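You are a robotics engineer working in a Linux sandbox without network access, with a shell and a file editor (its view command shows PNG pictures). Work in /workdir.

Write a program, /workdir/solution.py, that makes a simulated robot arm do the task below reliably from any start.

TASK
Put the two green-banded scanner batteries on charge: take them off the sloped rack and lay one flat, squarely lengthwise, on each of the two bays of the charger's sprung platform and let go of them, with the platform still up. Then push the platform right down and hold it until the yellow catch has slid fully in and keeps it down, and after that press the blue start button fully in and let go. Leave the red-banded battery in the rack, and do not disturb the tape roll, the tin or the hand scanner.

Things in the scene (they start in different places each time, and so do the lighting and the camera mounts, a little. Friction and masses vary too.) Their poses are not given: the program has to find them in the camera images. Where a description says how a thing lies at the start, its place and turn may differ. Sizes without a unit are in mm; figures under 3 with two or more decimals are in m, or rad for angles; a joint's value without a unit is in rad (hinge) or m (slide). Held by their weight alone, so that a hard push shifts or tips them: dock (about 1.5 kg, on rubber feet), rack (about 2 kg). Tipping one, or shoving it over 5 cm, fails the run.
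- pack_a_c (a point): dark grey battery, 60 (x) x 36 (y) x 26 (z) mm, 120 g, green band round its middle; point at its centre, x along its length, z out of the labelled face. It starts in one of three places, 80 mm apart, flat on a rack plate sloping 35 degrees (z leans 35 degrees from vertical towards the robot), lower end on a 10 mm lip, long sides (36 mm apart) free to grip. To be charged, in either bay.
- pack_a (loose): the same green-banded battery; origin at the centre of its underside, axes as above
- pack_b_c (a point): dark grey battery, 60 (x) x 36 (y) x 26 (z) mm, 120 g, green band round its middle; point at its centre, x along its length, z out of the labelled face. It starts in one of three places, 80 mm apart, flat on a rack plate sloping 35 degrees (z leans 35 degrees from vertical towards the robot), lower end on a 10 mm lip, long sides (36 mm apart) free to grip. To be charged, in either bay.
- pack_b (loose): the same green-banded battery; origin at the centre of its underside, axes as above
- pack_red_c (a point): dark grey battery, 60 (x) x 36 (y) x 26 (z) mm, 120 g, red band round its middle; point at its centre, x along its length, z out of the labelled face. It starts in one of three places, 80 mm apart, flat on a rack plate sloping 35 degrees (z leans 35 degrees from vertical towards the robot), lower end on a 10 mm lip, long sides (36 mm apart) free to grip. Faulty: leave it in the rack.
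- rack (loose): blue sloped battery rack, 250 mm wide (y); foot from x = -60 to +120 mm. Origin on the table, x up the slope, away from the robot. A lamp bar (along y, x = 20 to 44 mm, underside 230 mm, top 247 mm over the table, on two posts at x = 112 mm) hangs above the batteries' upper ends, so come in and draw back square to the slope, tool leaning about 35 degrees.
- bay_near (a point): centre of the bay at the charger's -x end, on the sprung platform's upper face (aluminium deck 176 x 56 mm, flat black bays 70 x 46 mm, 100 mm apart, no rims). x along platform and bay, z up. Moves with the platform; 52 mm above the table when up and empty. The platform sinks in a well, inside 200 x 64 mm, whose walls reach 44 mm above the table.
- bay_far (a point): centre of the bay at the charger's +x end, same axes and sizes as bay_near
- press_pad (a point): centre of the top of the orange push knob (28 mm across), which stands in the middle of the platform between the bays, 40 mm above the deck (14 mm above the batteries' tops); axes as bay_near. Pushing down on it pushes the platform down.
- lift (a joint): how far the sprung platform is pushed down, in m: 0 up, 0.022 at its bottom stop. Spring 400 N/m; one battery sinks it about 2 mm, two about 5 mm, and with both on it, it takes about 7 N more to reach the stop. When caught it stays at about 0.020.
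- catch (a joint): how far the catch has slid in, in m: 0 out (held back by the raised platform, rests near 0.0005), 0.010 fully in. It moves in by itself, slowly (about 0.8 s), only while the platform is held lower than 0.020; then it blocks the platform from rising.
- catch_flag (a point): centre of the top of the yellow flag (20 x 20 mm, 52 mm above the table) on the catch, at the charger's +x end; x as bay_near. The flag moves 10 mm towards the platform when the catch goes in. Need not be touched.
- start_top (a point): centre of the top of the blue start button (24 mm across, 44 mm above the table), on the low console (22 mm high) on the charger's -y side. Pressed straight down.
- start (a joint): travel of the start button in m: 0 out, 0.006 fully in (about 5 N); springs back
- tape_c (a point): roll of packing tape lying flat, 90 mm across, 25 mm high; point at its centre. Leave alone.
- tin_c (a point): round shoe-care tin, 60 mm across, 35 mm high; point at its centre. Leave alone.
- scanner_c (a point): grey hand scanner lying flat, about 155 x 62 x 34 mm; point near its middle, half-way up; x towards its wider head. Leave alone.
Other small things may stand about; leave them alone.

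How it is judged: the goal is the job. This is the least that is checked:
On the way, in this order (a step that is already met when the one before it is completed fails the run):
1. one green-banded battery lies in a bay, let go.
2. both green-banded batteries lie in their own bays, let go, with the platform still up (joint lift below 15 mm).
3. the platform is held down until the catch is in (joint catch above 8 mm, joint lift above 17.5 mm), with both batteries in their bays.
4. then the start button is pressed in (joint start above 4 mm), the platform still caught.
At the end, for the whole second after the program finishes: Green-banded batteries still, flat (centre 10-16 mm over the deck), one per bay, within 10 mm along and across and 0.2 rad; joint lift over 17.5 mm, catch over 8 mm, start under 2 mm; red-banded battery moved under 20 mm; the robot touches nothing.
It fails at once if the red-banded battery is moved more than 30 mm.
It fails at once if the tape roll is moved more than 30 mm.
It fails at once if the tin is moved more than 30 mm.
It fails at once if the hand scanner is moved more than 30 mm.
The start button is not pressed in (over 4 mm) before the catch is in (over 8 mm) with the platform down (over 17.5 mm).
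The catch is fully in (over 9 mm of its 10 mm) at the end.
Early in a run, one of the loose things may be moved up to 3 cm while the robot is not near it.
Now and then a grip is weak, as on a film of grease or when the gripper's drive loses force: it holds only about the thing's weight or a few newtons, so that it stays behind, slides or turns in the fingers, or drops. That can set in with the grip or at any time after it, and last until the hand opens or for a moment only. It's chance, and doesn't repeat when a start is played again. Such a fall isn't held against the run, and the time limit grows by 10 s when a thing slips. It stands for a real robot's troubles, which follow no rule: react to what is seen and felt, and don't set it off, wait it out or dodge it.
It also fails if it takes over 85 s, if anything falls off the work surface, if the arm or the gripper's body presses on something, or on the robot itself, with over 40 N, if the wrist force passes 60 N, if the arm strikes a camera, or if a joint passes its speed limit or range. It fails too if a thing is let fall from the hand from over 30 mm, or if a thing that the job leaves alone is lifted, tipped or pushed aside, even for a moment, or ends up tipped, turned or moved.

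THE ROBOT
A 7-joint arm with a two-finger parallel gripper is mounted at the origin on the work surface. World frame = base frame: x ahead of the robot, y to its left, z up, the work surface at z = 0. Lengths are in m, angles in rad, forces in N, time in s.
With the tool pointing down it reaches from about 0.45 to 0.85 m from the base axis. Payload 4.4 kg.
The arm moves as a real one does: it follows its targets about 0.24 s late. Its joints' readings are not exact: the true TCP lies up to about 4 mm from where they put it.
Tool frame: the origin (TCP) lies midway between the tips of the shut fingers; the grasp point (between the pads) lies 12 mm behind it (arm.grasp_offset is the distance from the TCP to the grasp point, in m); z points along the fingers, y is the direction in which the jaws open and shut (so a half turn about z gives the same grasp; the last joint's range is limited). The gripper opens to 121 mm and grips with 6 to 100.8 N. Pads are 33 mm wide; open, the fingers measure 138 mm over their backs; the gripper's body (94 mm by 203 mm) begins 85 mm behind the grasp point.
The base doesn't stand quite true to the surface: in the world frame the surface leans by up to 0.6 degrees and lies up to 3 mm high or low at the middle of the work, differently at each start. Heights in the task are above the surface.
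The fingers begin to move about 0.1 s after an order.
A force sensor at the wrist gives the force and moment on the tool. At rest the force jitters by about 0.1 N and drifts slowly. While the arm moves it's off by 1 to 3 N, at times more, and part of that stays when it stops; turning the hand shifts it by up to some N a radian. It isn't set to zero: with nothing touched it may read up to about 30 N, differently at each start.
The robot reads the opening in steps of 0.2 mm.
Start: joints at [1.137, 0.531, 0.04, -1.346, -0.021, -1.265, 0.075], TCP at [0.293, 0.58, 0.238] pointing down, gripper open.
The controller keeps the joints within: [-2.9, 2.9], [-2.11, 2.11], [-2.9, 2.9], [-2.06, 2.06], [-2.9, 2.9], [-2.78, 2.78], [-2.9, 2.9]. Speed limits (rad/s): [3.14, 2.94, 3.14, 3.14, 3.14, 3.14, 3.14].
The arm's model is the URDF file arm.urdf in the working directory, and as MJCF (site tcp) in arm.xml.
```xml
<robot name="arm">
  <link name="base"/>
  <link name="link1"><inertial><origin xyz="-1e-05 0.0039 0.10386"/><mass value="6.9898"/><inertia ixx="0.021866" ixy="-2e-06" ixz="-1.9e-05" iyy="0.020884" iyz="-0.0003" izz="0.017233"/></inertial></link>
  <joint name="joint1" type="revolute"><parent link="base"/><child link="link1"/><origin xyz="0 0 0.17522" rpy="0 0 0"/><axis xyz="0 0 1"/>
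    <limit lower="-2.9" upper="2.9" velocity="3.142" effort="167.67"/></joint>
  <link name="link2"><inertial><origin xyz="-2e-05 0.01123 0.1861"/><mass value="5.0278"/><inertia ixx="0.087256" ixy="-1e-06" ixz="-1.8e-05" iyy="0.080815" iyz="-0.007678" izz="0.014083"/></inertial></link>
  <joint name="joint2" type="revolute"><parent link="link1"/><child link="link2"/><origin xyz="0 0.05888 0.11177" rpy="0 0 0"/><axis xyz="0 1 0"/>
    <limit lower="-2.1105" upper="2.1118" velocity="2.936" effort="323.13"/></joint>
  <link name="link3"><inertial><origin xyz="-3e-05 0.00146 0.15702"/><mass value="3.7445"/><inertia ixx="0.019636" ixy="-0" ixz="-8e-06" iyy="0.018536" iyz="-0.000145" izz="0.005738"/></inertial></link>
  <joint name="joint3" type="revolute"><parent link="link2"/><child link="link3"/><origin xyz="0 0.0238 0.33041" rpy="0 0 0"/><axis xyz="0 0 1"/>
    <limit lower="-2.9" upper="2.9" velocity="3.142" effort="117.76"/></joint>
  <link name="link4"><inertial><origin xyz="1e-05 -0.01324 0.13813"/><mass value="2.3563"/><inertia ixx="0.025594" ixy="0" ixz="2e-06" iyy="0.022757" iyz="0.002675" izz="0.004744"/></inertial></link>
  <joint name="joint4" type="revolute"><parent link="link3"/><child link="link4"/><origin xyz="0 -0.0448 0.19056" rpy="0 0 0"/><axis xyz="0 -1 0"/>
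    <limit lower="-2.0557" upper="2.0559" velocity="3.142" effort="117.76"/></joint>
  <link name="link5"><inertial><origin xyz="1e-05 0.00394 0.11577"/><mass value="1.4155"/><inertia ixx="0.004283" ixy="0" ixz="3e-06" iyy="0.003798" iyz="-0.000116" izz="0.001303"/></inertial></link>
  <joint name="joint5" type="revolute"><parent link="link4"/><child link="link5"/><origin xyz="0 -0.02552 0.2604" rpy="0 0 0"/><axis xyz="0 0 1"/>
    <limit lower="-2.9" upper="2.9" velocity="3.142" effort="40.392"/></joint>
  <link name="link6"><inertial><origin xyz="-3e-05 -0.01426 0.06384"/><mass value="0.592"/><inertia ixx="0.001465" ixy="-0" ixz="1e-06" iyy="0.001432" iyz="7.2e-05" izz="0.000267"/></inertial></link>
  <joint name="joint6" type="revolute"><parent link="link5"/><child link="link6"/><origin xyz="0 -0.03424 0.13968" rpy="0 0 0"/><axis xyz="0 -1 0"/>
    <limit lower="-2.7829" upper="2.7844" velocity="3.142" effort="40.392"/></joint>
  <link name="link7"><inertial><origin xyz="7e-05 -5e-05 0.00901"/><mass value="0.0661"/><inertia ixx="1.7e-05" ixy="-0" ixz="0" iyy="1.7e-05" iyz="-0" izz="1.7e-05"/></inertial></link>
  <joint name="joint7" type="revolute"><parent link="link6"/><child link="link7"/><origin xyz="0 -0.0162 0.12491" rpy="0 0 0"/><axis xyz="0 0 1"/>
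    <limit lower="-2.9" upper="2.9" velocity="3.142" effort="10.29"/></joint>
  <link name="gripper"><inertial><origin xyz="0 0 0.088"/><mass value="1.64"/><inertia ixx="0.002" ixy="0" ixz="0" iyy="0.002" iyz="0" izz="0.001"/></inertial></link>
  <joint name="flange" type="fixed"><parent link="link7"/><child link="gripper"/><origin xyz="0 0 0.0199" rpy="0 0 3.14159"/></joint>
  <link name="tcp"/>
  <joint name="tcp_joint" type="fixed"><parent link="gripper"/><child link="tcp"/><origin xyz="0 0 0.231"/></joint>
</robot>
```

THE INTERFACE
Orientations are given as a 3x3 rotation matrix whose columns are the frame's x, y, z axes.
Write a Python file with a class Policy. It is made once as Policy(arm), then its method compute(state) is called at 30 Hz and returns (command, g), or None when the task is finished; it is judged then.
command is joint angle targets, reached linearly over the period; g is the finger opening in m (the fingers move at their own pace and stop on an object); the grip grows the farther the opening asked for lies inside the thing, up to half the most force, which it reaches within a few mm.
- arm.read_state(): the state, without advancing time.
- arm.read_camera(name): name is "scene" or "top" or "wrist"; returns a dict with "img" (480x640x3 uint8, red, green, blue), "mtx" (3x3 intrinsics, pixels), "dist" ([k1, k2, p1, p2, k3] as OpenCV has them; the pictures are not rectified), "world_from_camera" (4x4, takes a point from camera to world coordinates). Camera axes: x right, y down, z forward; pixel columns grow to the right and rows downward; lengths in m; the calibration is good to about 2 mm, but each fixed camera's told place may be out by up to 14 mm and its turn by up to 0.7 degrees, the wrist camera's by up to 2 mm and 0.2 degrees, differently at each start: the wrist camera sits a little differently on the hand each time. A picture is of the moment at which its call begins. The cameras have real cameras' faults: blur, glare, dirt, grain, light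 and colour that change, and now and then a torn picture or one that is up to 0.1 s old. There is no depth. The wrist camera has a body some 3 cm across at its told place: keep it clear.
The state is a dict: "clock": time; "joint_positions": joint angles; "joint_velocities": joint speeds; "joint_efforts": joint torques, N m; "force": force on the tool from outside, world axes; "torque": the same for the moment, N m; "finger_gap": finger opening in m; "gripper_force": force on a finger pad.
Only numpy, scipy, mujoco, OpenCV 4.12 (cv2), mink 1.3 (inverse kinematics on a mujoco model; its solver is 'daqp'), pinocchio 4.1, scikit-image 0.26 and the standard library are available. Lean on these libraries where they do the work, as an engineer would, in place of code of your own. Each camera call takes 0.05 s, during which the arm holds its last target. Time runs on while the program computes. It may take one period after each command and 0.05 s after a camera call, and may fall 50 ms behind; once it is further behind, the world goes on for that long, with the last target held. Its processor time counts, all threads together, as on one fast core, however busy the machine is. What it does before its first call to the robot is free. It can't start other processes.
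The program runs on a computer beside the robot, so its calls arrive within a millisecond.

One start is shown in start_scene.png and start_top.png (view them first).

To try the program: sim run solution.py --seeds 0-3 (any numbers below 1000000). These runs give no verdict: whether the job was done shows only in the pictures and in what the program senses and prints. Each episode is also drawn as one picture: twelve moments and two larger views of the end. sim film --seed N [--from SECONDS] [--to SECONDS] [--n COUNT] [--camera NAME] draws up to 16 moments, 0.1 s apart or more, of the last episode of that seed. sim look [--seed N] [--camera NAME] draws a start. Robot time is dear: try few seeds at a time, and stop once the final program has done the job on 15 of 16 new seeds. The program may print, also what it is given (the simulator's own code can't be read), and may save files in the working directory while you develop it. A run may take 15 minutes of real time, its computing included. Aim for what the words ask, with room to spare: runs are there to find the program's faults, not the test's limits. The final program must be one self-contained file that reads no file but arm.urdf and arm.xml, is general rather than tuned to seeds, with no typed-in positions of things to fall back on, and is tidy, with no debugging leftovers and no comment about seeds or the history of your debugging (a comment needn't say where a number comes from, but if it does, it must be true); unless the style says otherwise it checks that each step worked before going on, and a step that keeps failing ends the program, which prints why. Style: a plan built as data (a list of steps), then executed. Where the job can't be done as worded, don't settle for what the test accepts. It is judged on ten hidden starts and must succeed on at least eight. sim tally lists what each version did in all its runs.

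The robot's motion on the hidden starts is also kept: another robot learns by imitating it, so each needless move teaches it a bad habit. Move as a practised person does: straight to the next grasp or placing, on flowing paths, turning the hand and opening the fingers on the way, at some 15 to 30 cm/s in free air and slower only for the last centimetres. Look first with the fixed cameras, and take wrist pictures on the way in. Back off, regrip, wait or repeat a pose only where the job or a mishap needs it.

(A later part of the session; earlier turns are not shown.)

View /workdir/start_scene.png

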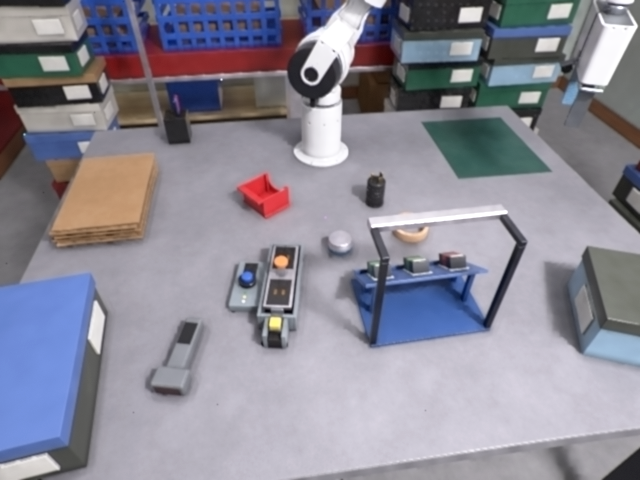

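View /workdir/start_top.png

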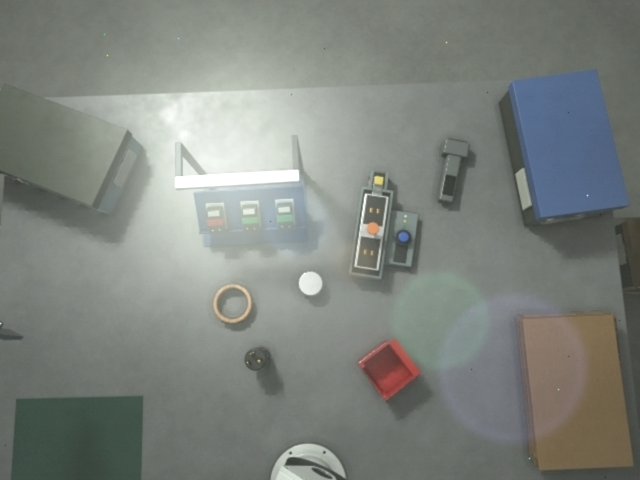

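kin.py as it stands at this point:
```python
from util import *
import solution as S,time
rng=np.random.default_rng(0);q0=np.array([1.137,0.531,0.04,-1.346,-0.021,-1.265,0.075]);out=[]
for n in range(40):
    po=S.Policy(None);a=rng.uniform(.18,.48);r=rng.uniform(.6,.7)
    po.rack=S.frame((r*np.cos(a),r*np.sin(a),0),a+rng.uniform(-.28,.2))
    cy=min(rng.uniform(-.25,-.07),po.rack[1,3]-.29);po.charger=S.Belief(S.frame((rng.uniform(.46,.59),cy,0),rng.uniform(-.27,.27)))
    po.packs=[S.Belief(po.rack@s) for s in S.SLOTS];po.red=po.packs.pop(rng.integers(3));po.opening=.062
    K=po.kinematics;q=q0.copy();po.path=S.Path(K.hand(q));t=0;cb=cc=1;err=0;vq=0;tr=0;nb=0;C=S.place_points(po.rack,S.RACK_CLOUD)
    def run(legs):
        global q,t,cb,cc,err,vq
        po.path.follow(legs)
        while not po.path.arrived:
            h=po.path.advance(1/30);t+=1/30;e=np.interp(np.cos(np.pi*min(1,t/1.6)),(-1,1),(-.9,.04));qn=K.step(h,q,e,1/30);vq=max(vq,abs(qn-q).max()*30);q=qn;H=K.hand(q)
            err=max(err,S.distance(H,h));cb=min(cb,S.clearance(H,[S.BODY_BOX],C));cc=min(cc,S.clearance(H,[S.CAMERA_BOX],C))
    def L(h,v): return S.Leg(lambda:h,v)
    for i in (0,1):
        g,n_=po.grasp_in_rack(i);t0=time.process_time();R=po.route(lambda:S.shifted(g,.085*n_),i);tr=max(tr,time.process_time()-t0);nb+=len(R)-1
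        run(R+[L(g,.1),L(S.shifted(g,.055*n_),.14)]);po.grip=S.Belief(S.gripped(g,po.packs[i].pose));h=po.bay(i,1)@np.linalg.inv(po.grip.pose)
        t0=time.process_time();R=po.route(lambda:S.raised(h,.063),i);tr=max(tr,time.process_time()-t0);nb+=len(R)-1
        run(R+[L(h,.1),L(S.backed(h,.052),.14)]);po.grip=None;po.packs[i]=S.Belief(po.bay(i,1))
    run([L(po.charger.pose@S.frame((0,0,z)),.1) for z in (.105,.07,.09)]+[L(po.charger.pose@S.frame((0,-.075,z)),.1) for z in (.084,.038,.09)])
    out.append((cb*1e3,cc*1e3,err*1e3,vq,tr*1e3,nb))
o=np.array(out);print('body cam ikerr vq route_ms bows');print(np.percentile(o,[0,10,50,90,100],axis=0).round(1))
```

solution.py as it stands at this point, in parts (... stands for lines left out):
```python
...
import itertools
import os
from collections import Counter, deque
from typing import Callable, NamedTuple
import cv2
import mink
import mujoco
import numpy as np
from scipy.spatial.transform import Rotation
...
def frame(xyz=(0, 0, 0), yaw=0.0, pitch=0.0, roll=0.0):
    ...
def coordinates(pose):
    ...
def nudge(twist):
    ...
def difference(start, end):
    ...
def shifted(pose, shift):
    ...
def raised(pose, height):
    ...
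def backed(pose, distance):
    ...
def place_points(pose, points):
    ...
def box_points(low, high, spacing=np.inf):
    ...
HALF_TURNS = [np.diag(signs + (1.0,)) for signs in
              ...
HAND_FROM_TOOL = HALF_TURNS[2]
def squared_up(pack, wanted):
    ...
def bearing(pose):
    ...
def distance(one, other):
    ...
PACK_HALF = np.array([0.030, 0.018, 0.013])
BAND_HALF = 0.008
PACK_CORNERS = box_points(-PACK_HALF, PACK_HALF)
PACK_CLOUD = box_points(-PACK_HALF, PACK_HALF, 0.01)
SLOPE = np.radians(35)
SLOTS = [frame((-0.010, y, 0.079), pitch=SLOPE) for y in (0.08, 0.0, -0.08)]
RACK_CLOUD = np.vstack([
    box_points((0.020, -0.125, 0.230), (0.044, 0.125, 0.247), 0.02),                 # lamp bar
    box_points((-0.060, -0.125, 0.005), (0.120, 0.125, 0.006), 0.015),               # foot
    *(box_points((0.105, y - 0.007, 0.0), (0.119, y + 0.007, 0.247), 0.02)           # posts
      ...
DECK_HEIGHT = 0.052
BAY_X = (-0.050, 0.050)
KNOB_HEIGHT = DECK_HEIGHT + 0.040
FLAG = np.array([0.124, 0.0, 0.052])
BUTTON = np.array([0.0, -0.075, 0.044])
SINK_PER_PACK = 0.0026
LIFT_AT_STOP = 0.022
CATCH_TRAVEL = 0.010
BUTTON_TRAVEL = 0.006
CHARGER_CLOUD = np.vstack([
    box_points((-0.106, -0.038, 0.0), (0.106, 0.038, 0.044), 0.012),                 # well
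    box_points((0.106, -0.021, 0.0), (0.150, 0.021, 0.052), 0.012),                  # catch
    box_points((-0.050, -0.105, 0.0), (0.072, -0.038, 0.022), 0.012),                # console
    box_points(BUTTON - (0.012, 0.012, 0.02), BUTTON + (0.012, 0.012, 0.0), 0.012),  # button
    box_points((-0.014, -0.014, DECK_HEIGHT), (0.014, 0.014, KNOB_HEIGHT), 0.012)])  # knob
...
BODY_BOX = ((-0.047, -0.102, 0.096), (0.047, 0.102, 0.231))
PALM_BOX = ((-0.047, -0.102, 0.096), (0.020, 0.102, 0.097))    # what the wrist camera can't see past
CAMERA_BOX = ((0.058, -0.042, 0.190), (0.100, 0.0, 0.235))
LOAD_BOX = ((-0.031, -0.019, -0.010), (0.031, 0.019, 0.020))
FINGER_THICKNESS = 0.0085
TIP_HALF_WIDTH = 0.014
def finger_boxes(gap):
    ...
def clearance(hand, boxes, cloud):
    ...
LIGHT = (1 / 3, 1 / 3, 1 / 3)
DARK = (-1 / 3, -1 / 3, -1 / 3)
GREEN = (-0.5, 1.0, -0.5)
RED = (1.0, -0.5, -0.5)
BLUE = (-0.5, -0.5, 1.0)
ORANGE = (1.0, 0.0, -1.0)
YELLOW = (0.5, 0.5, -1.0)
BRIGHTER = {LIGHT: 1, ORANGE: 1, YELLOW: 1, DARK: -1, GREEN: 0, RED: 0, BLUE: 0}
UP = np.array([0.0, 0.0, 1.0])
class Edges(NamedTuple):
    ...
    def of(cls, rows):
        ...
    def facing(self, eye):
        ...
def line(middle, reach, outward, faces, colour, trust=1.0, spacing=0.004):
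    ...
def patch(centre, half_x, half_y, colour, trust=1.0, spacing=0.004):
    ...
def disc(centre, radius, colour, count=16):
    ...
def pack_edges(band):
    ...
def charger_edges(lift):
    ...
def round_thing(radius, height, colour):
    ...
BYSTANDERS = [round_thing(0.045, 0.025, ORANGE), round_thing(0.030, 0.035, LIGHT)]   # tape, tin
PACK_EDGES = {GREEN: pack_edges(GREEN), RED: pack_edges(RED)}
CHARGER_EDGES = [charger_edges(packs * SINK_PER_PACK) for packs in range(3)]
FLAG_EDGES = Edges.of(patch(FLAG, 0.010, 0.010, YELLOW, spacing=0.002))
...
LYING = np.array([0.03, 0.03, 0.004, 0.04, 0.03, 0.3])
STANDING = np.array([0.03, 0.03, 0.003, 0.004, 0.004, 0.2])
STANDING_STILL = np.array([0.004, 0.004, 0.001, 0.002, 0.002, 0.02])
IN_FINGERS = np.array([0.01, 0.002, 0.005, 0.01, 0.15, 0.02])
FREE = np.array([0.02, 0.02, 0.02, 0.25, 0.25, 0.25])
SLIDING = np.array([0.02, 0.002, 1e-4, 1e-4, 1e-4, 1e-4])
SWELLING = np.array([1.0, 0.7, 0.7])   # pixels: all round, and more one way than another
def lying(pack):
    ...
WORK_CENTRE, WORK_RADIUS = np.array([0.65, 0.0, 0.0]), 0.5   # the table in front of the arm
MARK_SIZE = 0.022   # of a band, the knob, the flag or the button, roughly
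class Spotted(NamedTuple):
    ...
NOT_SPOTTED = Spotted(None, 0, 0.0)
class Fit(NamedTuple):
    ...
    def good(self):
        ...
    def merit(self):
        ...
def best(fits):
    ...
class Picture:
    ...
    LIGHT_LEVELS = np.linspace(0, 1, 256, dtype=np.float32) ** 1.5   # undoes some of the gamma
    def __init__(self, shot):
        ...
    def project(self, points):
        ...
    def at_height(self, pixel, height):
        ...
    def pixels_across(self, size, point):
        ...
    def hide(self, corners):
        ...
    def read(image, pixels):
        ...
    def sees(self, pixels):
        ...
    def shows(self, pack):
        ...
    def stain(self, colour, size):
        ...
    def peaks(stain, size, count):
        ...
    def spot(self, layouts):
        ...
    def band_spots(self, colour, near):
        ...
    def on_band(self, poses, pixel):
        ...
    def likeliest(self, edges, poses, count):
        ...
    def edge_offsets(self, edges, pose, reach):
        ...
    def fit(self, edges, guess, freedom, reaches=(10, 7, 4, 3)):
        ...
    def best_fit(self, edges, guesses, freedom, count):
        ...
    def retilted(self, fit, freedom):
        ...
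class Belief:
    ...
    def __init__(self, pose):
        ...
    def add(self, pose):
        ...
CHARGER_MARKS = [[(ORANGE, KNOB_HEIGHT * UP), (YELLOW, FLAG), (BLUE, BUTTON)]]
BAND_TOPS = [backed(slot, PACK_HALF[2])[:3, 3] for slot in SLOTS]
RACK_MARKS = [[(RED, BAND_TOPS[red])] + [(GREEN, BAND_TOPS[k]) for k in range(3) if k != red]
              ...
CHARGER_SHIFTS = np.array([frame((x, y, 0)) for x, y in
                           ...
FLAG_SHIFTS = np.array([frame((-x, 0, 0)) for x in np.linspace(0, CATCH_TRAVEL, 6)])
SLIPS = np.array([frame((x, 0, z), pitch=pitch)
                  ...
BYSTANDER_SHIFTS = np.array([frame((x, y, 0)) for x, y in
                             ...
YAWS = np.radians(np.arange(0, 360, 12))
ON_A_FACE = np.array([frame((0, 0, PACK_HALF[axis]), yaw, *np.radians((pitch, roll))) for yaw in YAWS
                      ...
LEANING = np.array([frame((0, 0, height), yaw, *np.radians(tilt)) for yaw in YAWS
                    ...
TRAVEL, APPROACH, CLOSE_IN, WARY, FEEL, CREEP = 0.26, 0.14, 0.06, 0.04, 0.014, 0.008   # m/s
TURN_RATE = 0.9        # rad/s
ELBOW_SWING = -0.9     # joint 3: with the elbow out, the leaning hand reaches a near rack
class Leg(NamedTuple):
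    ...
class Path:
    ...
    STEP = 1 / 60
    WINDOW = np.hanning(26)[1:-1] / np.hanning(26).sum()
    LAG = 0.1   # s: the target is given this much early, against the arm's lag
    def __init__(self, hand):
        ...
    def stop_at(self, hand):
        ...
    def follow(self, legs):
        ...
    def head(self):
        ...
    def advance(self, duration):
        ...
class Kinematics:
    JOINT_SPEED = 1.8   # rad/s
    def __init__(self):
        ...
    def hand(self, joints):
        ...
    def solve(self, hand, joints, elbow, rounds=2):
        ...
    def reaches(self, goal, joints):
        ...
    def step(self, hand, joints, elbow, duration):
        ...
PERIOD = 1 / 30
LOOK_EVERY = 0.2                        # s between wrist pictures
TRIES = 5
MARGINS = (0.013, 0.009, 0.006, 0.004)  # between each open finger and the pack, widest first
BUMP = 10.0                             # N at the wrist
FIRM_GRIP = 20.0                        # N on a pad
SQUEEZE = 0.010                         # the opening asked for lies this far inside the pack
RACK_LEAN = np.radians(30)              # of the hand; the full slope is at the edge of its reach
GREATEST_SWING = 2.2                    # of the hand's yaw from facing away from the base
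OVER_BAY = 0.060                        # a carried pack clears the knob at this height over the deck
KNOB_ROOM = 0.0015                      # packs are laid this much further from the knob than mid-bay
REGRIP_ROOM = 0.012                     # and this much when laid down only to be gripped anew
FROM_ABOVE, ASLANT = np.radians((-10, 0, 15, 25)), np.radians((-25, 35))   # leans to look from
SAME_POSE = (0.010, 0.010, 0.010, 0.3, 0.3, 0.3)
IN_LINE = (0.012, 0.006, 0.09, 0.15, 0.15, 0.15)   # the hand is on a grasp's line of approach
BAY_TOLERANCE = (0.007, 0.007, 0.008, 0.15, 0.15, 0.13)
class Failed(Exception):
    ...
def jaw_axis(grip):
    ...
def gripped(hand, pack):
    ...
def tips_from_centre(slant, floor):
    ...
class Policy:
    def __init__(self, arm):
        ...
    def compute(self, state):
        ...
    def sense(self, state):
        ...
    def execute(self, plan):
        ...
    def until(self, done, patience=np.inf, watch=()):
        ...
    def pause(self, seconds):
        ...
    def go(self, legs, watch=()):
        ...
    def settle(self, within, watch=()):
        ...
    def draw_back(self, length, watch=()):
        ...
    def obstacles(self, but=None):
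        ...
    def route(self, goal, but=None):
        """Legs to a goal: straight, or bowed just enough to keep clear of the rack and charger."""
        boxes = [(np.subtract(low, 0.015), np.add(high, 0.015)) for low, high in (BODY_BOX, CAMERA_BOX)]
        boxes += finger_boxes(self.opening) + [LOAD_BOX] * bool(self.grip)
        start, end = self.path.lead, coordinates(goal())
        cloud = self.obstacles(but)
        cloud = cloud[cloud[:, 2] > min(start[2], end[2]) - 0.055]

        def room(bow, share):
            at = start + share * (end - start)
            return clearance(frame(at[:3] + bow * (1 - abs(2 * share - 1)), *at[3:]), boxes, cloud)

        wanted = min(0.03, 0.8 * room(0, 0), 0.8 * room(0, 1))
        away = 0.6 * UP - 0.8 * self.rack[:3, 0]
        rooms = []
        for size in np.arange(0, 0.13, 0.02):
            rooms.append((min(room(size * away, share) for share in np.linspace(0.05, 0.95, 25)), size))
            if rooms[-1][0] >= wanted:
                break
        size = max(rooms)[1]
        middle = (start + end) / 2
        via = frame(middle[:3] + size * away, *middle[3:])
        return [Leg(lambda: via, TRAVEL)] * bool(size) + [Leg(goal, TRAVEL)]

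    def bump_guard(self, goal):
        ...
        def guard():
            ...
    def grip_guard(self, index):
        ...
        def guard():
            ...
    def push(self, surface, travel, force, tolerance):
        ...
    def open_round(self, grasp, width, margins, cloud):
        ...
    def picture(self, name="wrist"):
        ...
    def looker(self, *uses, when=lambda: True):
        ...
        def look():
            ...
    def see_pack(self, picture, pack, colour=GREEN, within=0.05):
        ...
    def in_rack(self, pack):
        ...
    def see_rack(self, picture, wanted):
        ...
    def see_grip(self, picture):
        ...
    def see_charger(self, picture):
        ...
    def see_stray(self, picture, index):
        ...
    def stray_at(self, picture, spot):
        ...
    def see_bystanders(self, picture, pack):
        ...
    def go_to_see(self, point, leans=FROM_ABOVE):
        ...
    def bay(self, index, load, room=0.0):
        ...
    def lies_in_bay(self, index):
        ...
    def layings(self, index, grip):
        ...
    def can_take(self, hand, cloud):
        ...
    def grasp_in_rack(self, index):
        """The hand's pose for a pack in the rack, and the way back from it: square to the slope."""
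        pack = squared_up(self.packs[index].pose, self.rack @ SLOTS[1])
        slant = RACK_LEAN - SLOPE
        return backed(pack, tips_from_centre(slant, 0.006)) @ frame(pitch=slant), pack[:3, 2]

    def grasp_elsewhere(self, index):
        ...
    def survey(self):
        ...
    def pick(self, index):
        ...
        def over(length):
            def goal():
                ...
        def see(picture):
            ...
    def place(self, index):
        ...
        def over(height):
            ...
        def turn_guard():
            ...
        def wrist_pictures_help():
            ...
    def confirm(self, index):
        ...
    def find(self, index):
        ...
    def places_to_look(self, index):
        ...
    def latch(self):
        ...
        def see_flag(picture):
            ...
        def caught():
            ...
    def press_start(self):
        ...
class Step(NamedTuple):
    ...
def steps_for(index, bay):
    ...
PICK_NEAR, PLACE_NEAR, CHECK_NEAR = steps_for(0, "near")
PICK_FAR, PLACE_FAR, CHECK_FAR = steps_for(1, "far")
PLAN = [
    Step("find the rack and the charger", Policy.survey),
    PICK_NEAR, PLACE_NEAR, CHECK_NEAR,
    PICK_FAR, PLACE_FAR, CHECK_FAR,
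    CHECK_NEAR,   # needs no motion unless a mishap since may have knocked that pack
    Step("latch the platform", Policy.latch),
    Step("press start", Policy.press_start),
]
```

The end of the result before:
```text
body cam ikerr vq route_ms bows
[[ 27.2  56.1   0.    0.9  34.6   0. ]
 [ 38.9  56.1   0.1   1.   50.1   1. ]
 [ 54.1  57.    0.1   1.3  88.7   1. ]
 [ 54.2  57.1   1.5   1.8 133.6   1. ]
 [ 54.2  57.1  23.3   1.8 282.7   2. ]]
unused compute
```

```bash
cd /workdir; sed -e 's/^            err=max(err,S.distance(H,h));/            if S.distance(H,h)>.004 and S.distance(H,h)>err: print("  err",n,round(t,2),S.coordinates(h),q.round(2),round(S.distance(H,h)*1e3),"r",round(r,3))\n&/' -e 's/nb+=len(R)-1/nb+=len(R)-1;len(R)>1 and print("bow",n,i,bool(po.grip),round(1e3*np.linalg.norm(S.coordinates(R[0].goal())[:3]-(po.path.lead[:3]+R[1].goal()[:3,3])\/2)))/' kin.py > kin2.py; OMP_NUM_THREADS=1 python kin2.py > k.txt; grep bow k.txt | cut -d' ' -f3- | sort | uniq -c; grep err k.txt | awk '{a[$2]=$0}END{for(k in a)print a[k]}'
```

```text
      8 1 False 20
     19 1 False 40
      8 1 False 60
      2 1 True 120
      4 1 True 20
      1 ikerr vq route_ms bows
body cam ikerr vq route_ms bows
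  err 14 1.47 [ 0.4518  0.3048  0.1352  0.596   0.533  -0.    ] [ 1.39  0.66 -1.06 -2.02  1.26 -0.62 -1.06] 23 r 0.601
  err 30 1.63 [ 0.4832  0.2525  0.1404  0.4349  0.5294 -0.    ] [ 1.31  0.66 -1.07 -2.03  1.29 -0.57 -1.03] 13 r 0.601
  err 34 6.43 [ 0.5386  0.058   0.1413 -0.0286  0.538   0.    ] [ 0.94  0.74 -1.16 -2.03  1.32 -0.63 -0.95] 23 r 0.607
  err 38 1.43 [ 0.4585  0.3005  0.1402  0.5683  0.5302 -0.    ] [ 1.35  0.58 -0.95 -2.02  1.18 -0.5  -0.98] 15 r 0.607
```

```bash
cd /workdir; python - <<'E'
s=open('solution.py').read()
def rep(a,b):
    global s
    assert s.count(a)==1,(s.count(a),a); s=s.replace(a,b)
rep("wanted = min(0.03, 0.8 * room(0, 0), 0.8 * room(0, 1))","wanted = min(0.018 if self.grip else 0.012, 0.8 * room(0, 0), 0.8 * room(0, 1))")
rep("size = max(rooms)[1]","_, size = max(rooms, key=lambda tried: tried[0] - 0.04 * tried[1])")
rep("RACK_LEAN = np.radians(30)              # of the hand; the full slope is at the edge of its reach\n","RACK_REACH = (0.59, 0.64)               # from the base to a racked pack, and for each distance\nRACK_LEAN = np.radians((23, 30))        # how far the hand can lean with the elbow off its limit\n")
rep("slant = RACK_LEAN - SLOPE","slant = np.interp(np.linalg.norm(pack[:2, 3]), RACK_REACH, RACK_LEAN) - SLOPE")
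open('solution.py','w').write(s)
E
OMP_NUM_THREADS=1 python kin2.py > k.txt; grep "^bow" k.txt | cut -d' ' -f3- | sort | uniq -c; grep " err" k.txt | awk '{a[$2]=$0}END{for(k in a)print a[k]}'; tail -6 k.txt
```

```text
      2 1 True 120
      4 1 True 20
      1 1 True 40
      1 1 True 60
body cam ikerr vq route_ms bows
[[ 20.2  44.5   0.    0.9  25.    0. ]
 [ 39.7  46.5   0.1   1.   32.5   0. ]
 [ 51.5  55.7   0.1   1.2  44.6   0. ]
 [ 54.2  57.    0.2   1.5  80.8   1. ]
 [ 54.2  57.1   0.2   1.7 256.8   1. ]]
```

```bash
cd /workdir; md5sum solution.py; sim run solution.py --seeds 100-107
```

```text
4f3623ed2d0695a9fc40fdd279907266  solution.py
seed 100: ran (18.7 s)
  peaks (forces smoothed over 0.04 s; joint_speed as a share of its limit): {'wrist_N': 20.36, 'joint_speed': 0.41}
  printed:
    Done after 17.4 s.
seed 101: ran (19.18 s)
  peaks (forces smoothed over 0.04 s; joint_speed as a share of its limit): {'wrist_N': 22.81, 'joint_speed': 0.42}
  printed:
    Done after 17.9 s.
seed 102: ran (18.88 s)
  peaks (forces smoothed over 0.04 s; joint_speed as a share of its limit): {'wrist_N': 33.95, 'joint_speed': 0.31}
  printed:
    Done after 17.6 s.
seed 103: ran (18.12 s)
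  peaks (forces smoothed over 0.04 s; joint_speed as a share of its limit): {'wrist_N': 25.65, 'joint_speed': 0.44}
  printed:
    Done after 16.8 s.
seed 104: ran (18.9 s)
  peaks (forces smoothed over 0.04 s; joint_speed as a share of its limit): {'wrist_N': 21.72, 'joint_speed': 0.38}
  printed:
    Done after 17.6 s.
seed 105: ran (18.55 s)
  peaks (forces smoothed over 0.04 s; joint_speed as a share of its limit): {'wrist_N': 19.86, 'joint_speed': 0.34}
  printed:
    Done after 17.2 s.
seed 106: ran (19.7 s)
  peaks (forces smoothed over 0.04 s; joint_speed as a share of its limit): {'wrist_N': 18.59, 'joint_speed': 0.28}
  printed:
    Done after 18.4 s.
seed 107: ran (20.17 s)
  peaks (forces smoothed over 0.04 s; joint_speed as a share of its limit): {'wrist_N': 24.66, 'joint_speed': 0.39}
  printed:
    Done after 18.9 s.
seed 100 drawn, picture: /workdir/pics/film_59_100.png
seed 101 drawn, picture: /workdir/pics/film_59_101.png
seed 102 drawn, picture: /workdir/pics/film_59_102.png
seed 103 drawn, picture: /workdir/pics/film_59_103.png
seed 104 drawn, picture: /workdir/pics/film_59_104.png
seed 105 drawn, picture: /workdir/pics/film_59_105.png
seed 106 drawn, picture: /workdir/pics/film_59_106.png
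seed 107 drawn, picture: /workdir/pics/film_59_107.png
8 run
```

```bash
cd /workdir; sim run solution.py --seeds 108-115 | grep -v drawn; cat > ends.py <<'E'
import cv2,glob,numpy as np,sys
for name,rg in (('e1.png',range(100,108)),('e2.png',range(108,116))):
    I=[]
    for s in rg:
        f=sorted(glob.glob(f'pics/film_*_{s}.png'))[-1];im=cv2.imread(f)[675:]
        im=np.hstack([im[:370,20:380],im[:370,680:1080]]);cv2.putText(im,str(s),(200,30),0,1,(0,0,255),2);I.append(im)
    cv2.imwrite(name,np.vstack([np.hstack(I[i:i+2]) for i in range(0,8,2)]))
E
python ends.py
```

View /workdir/e1.png

View /workdir/e2.png

```text
seed 108: ran (19.58 s)
  peaks (forces smoothed over 0.04 s; joint_speed as a share of its limit): {'wrist_N': 22.73, 'joint_speed': 0.33}
  printed:
    11.2 s: 'lay the pack in the far bay' failed: the pack has turned in the fingers
    11.4 s: 'lay the pack in the far bay' failed: the pack has turned in the fingers
    Done after 18.3 s.
seed 109: ran (18.65 s)
  peaks (forces smoothed over 0.04 s; joint_speed as a share of its limit): {'wrist_N': 24.57, 'joint_speed': 0.31}
  printed:
    Done after 17.4 s.
seed 110: ran (18.37 s)
  peaks (forces smoothed over 0.04 s; joint_speed as a share of its limit): {'wrist_N': 17.6, 'joint_speed': 0.4}
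  printed:
    Done after 17.1 s.
seed 111: ran (19.48 s)
  peaks (forces smoothed over 0.04 s; joint_speed as a share of its limit): {'wrist_N': 18.18, 'joint_speed': 0.31}
  printed:
    Done after 18.2 s.
seed 112: ran (18.07 s)
  peaks (forces smoothed over 0.04 s; joint_speed as a share of its limit): {'wrist_N': 23.52, 'joint_speed': 0.4}
  printed:
    Done after 16.8 s.
seed 113: ran (19.15 s)
  peaks (forces smoothed over 0.04 s; joint_speed as a share of its limit): {'wrist_N': 20.95, 'joint_speed': 0.35}
  printed:
    Done after 17.9 s.
seed 114: ran (26.2 s, 0.47 s of it while the program computed)
  peaks (forces smoothed over 0.04 s; joint_speed as a share of its limit): {'wrist_N': 22.11, 'joint_speed': 0.28}
  printed:
    3.8 s: 'lay the pack in the near bay' failed: the pack slipped out of the fingers
    6.8 s: 'lay the pack in the near bay' failed: the pack slipped out of the fingers
    Done after 24.9 s.
seed 115: ran (18.38 s)
  peaks (forces smoothed over 0.04 s; joint_speed as a share of its limit): {'wrist_N': 29.44, 'joint_speed': 0.32}
  printed:
    Done after 17.1 s.
8 run
```

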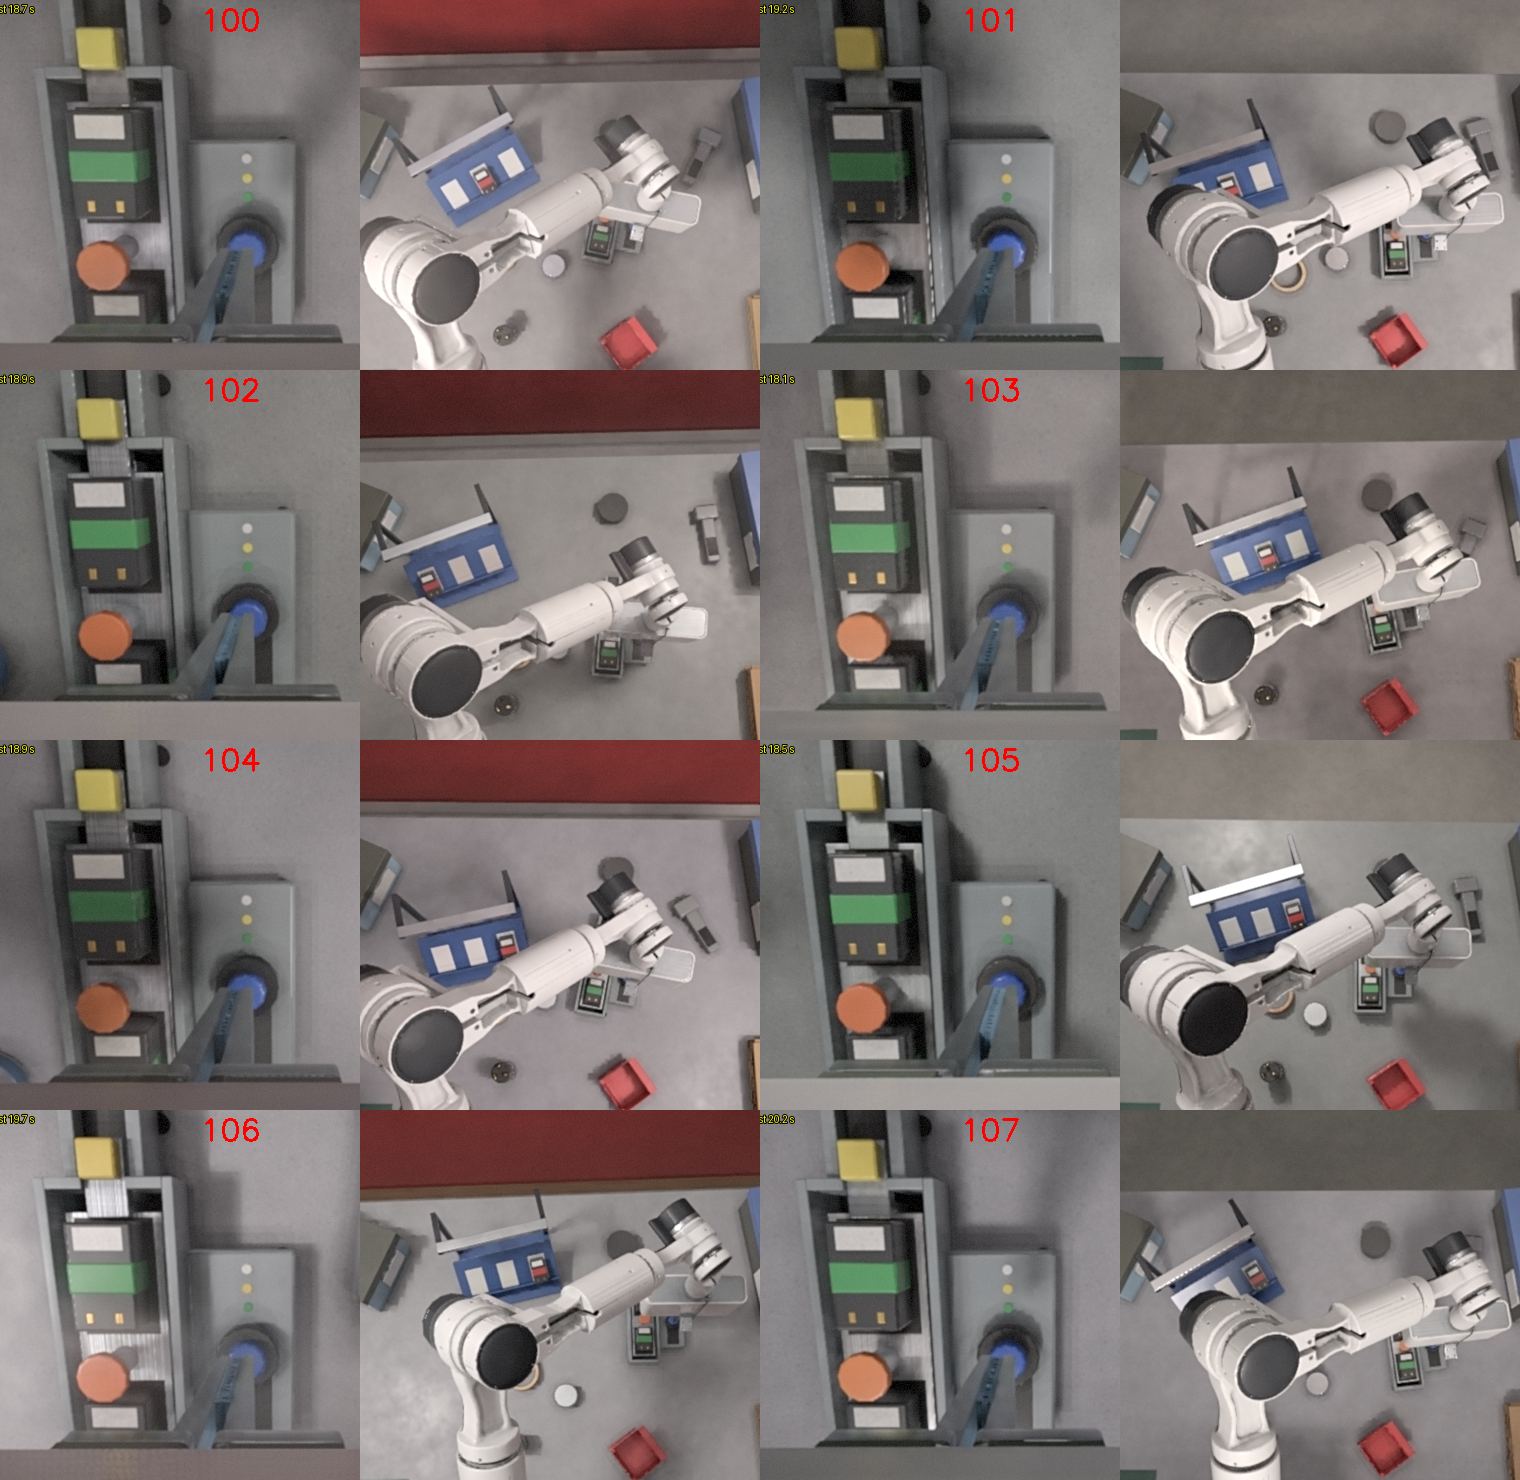

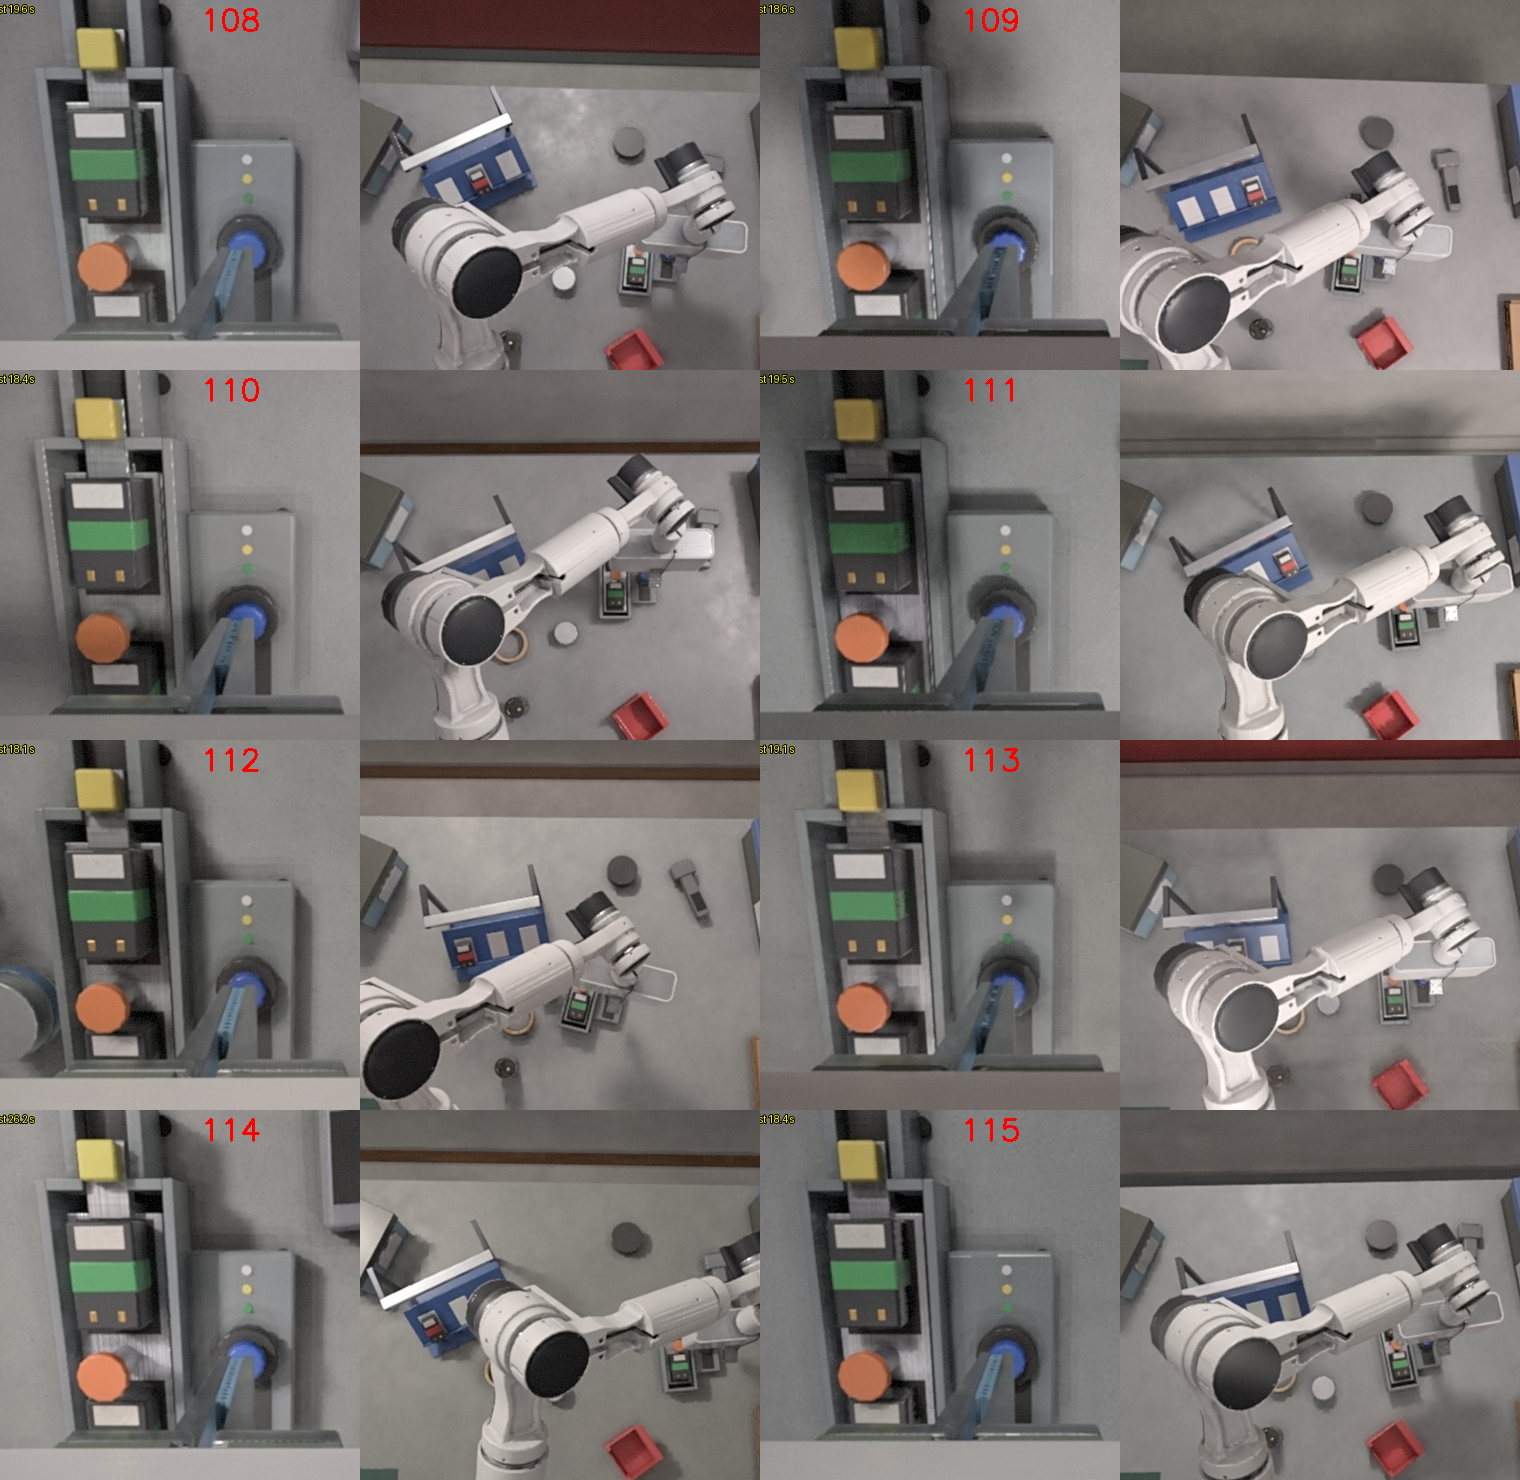

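```bash
cd /workdir && md5sum solution.py && sim tally | tail -40; sim film --seed 108 --from 10.6 --to 12.1 --n 12 --camera wrist; sim film --seed 114 --from 3 --to 10 --n 16; ls
```

```text
4f3623ed2d0695a9fc40fdd279907266  solution.py
versions 1-4: 14 runs
version 5, dev.py: 6 runs, on seeds 3-8; peak wrist force 28 N, highest fall 2 mm, largest shift of a thing to be left alone 0 mm
version 6, dev.py: 6 runs, on seeds 10-15; peak wrist force 68 N, highest fall 98 mm, largest shift of a thing to be left alone 25 mm
version 7, dev.py: 8 runs, on seeds 10-13,16-19; peak wrist force 62 N, highest fall 86 mm, largest shift of a thing to be left alone 39 mm
version 8, dev.py: 6 runs, on seeds 18,20-24; peak wrist force 25 N, highest fall 86 mm, largest shift of a thing to be left alone 15 mm
version 9, dev.py: 1 runs, on seeds 3; peak wrist force 19 N, highest fall 25 mm, largest shift of a thing to be left alone 0 mm
version 10, dev.py: 1 runs, on seeds 4; peak wrist force 44 N, highest fall 0 mm, largest shift of a thing to be left alone 14 mm
version 11, dev.py: 1 runs, on seeds 3; peak wrist force 31 N, highest fall 4 mm, largest shift of a thing to be left alone 0 mm
version 12, dev.py: 1 runs, on seeds 4; peak wrist force 7 N, highest fall 4 mm, largest shift of a thing to be left alone 0 mm
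version 13, dev.py: 2 runs, on seeds 3-4; peak wrist force 19 N, highest fall 5 mm, largest shift of a thing to be left alone 0 mm
version 14, dev.py: 1 runs, on seeds 4; peak wrist force 18 N, highest fall 4 mm, largest shift of a thing to be left alone 0 mm
version 15, dev.py: 4 runs, on seeds 30-33; peak wrist force 21 N, highest fall 0 mm, largest shift of a thing to be left alone 0 mm
version 16, solution.py as it stands: 16 runs, on seeds 100-115; peak wrist force 34 N, highest fall 0 mm, largest shift of a thing to be left alone 0 mm
picture: /workdir/pics/part_3_108.png
picture: /workdir/pics/part_4_114.png
an.py
arm.urdf
arm.xml
data
dev.py
dev.sh
drop.py
e1.png
e2.png
ends.py
ev.py
ev2.py
harness.py
k.txt
kin.py
kin2.py
m.png
m1.png
m2.png
m3.png
m4.png
marg.py
off.py
off1.py
pics
probe0.py
probe1.py
reach.py
reach2.py
rep.py
sol2.py
solution.py
start_scene.png
start_top.png
t3.py
t4.py
t_end.py
t_side.py
tip.py
util.py
```

View /workdir/pics/part_3_108.png

View /workdir/pics/part_4_114.png

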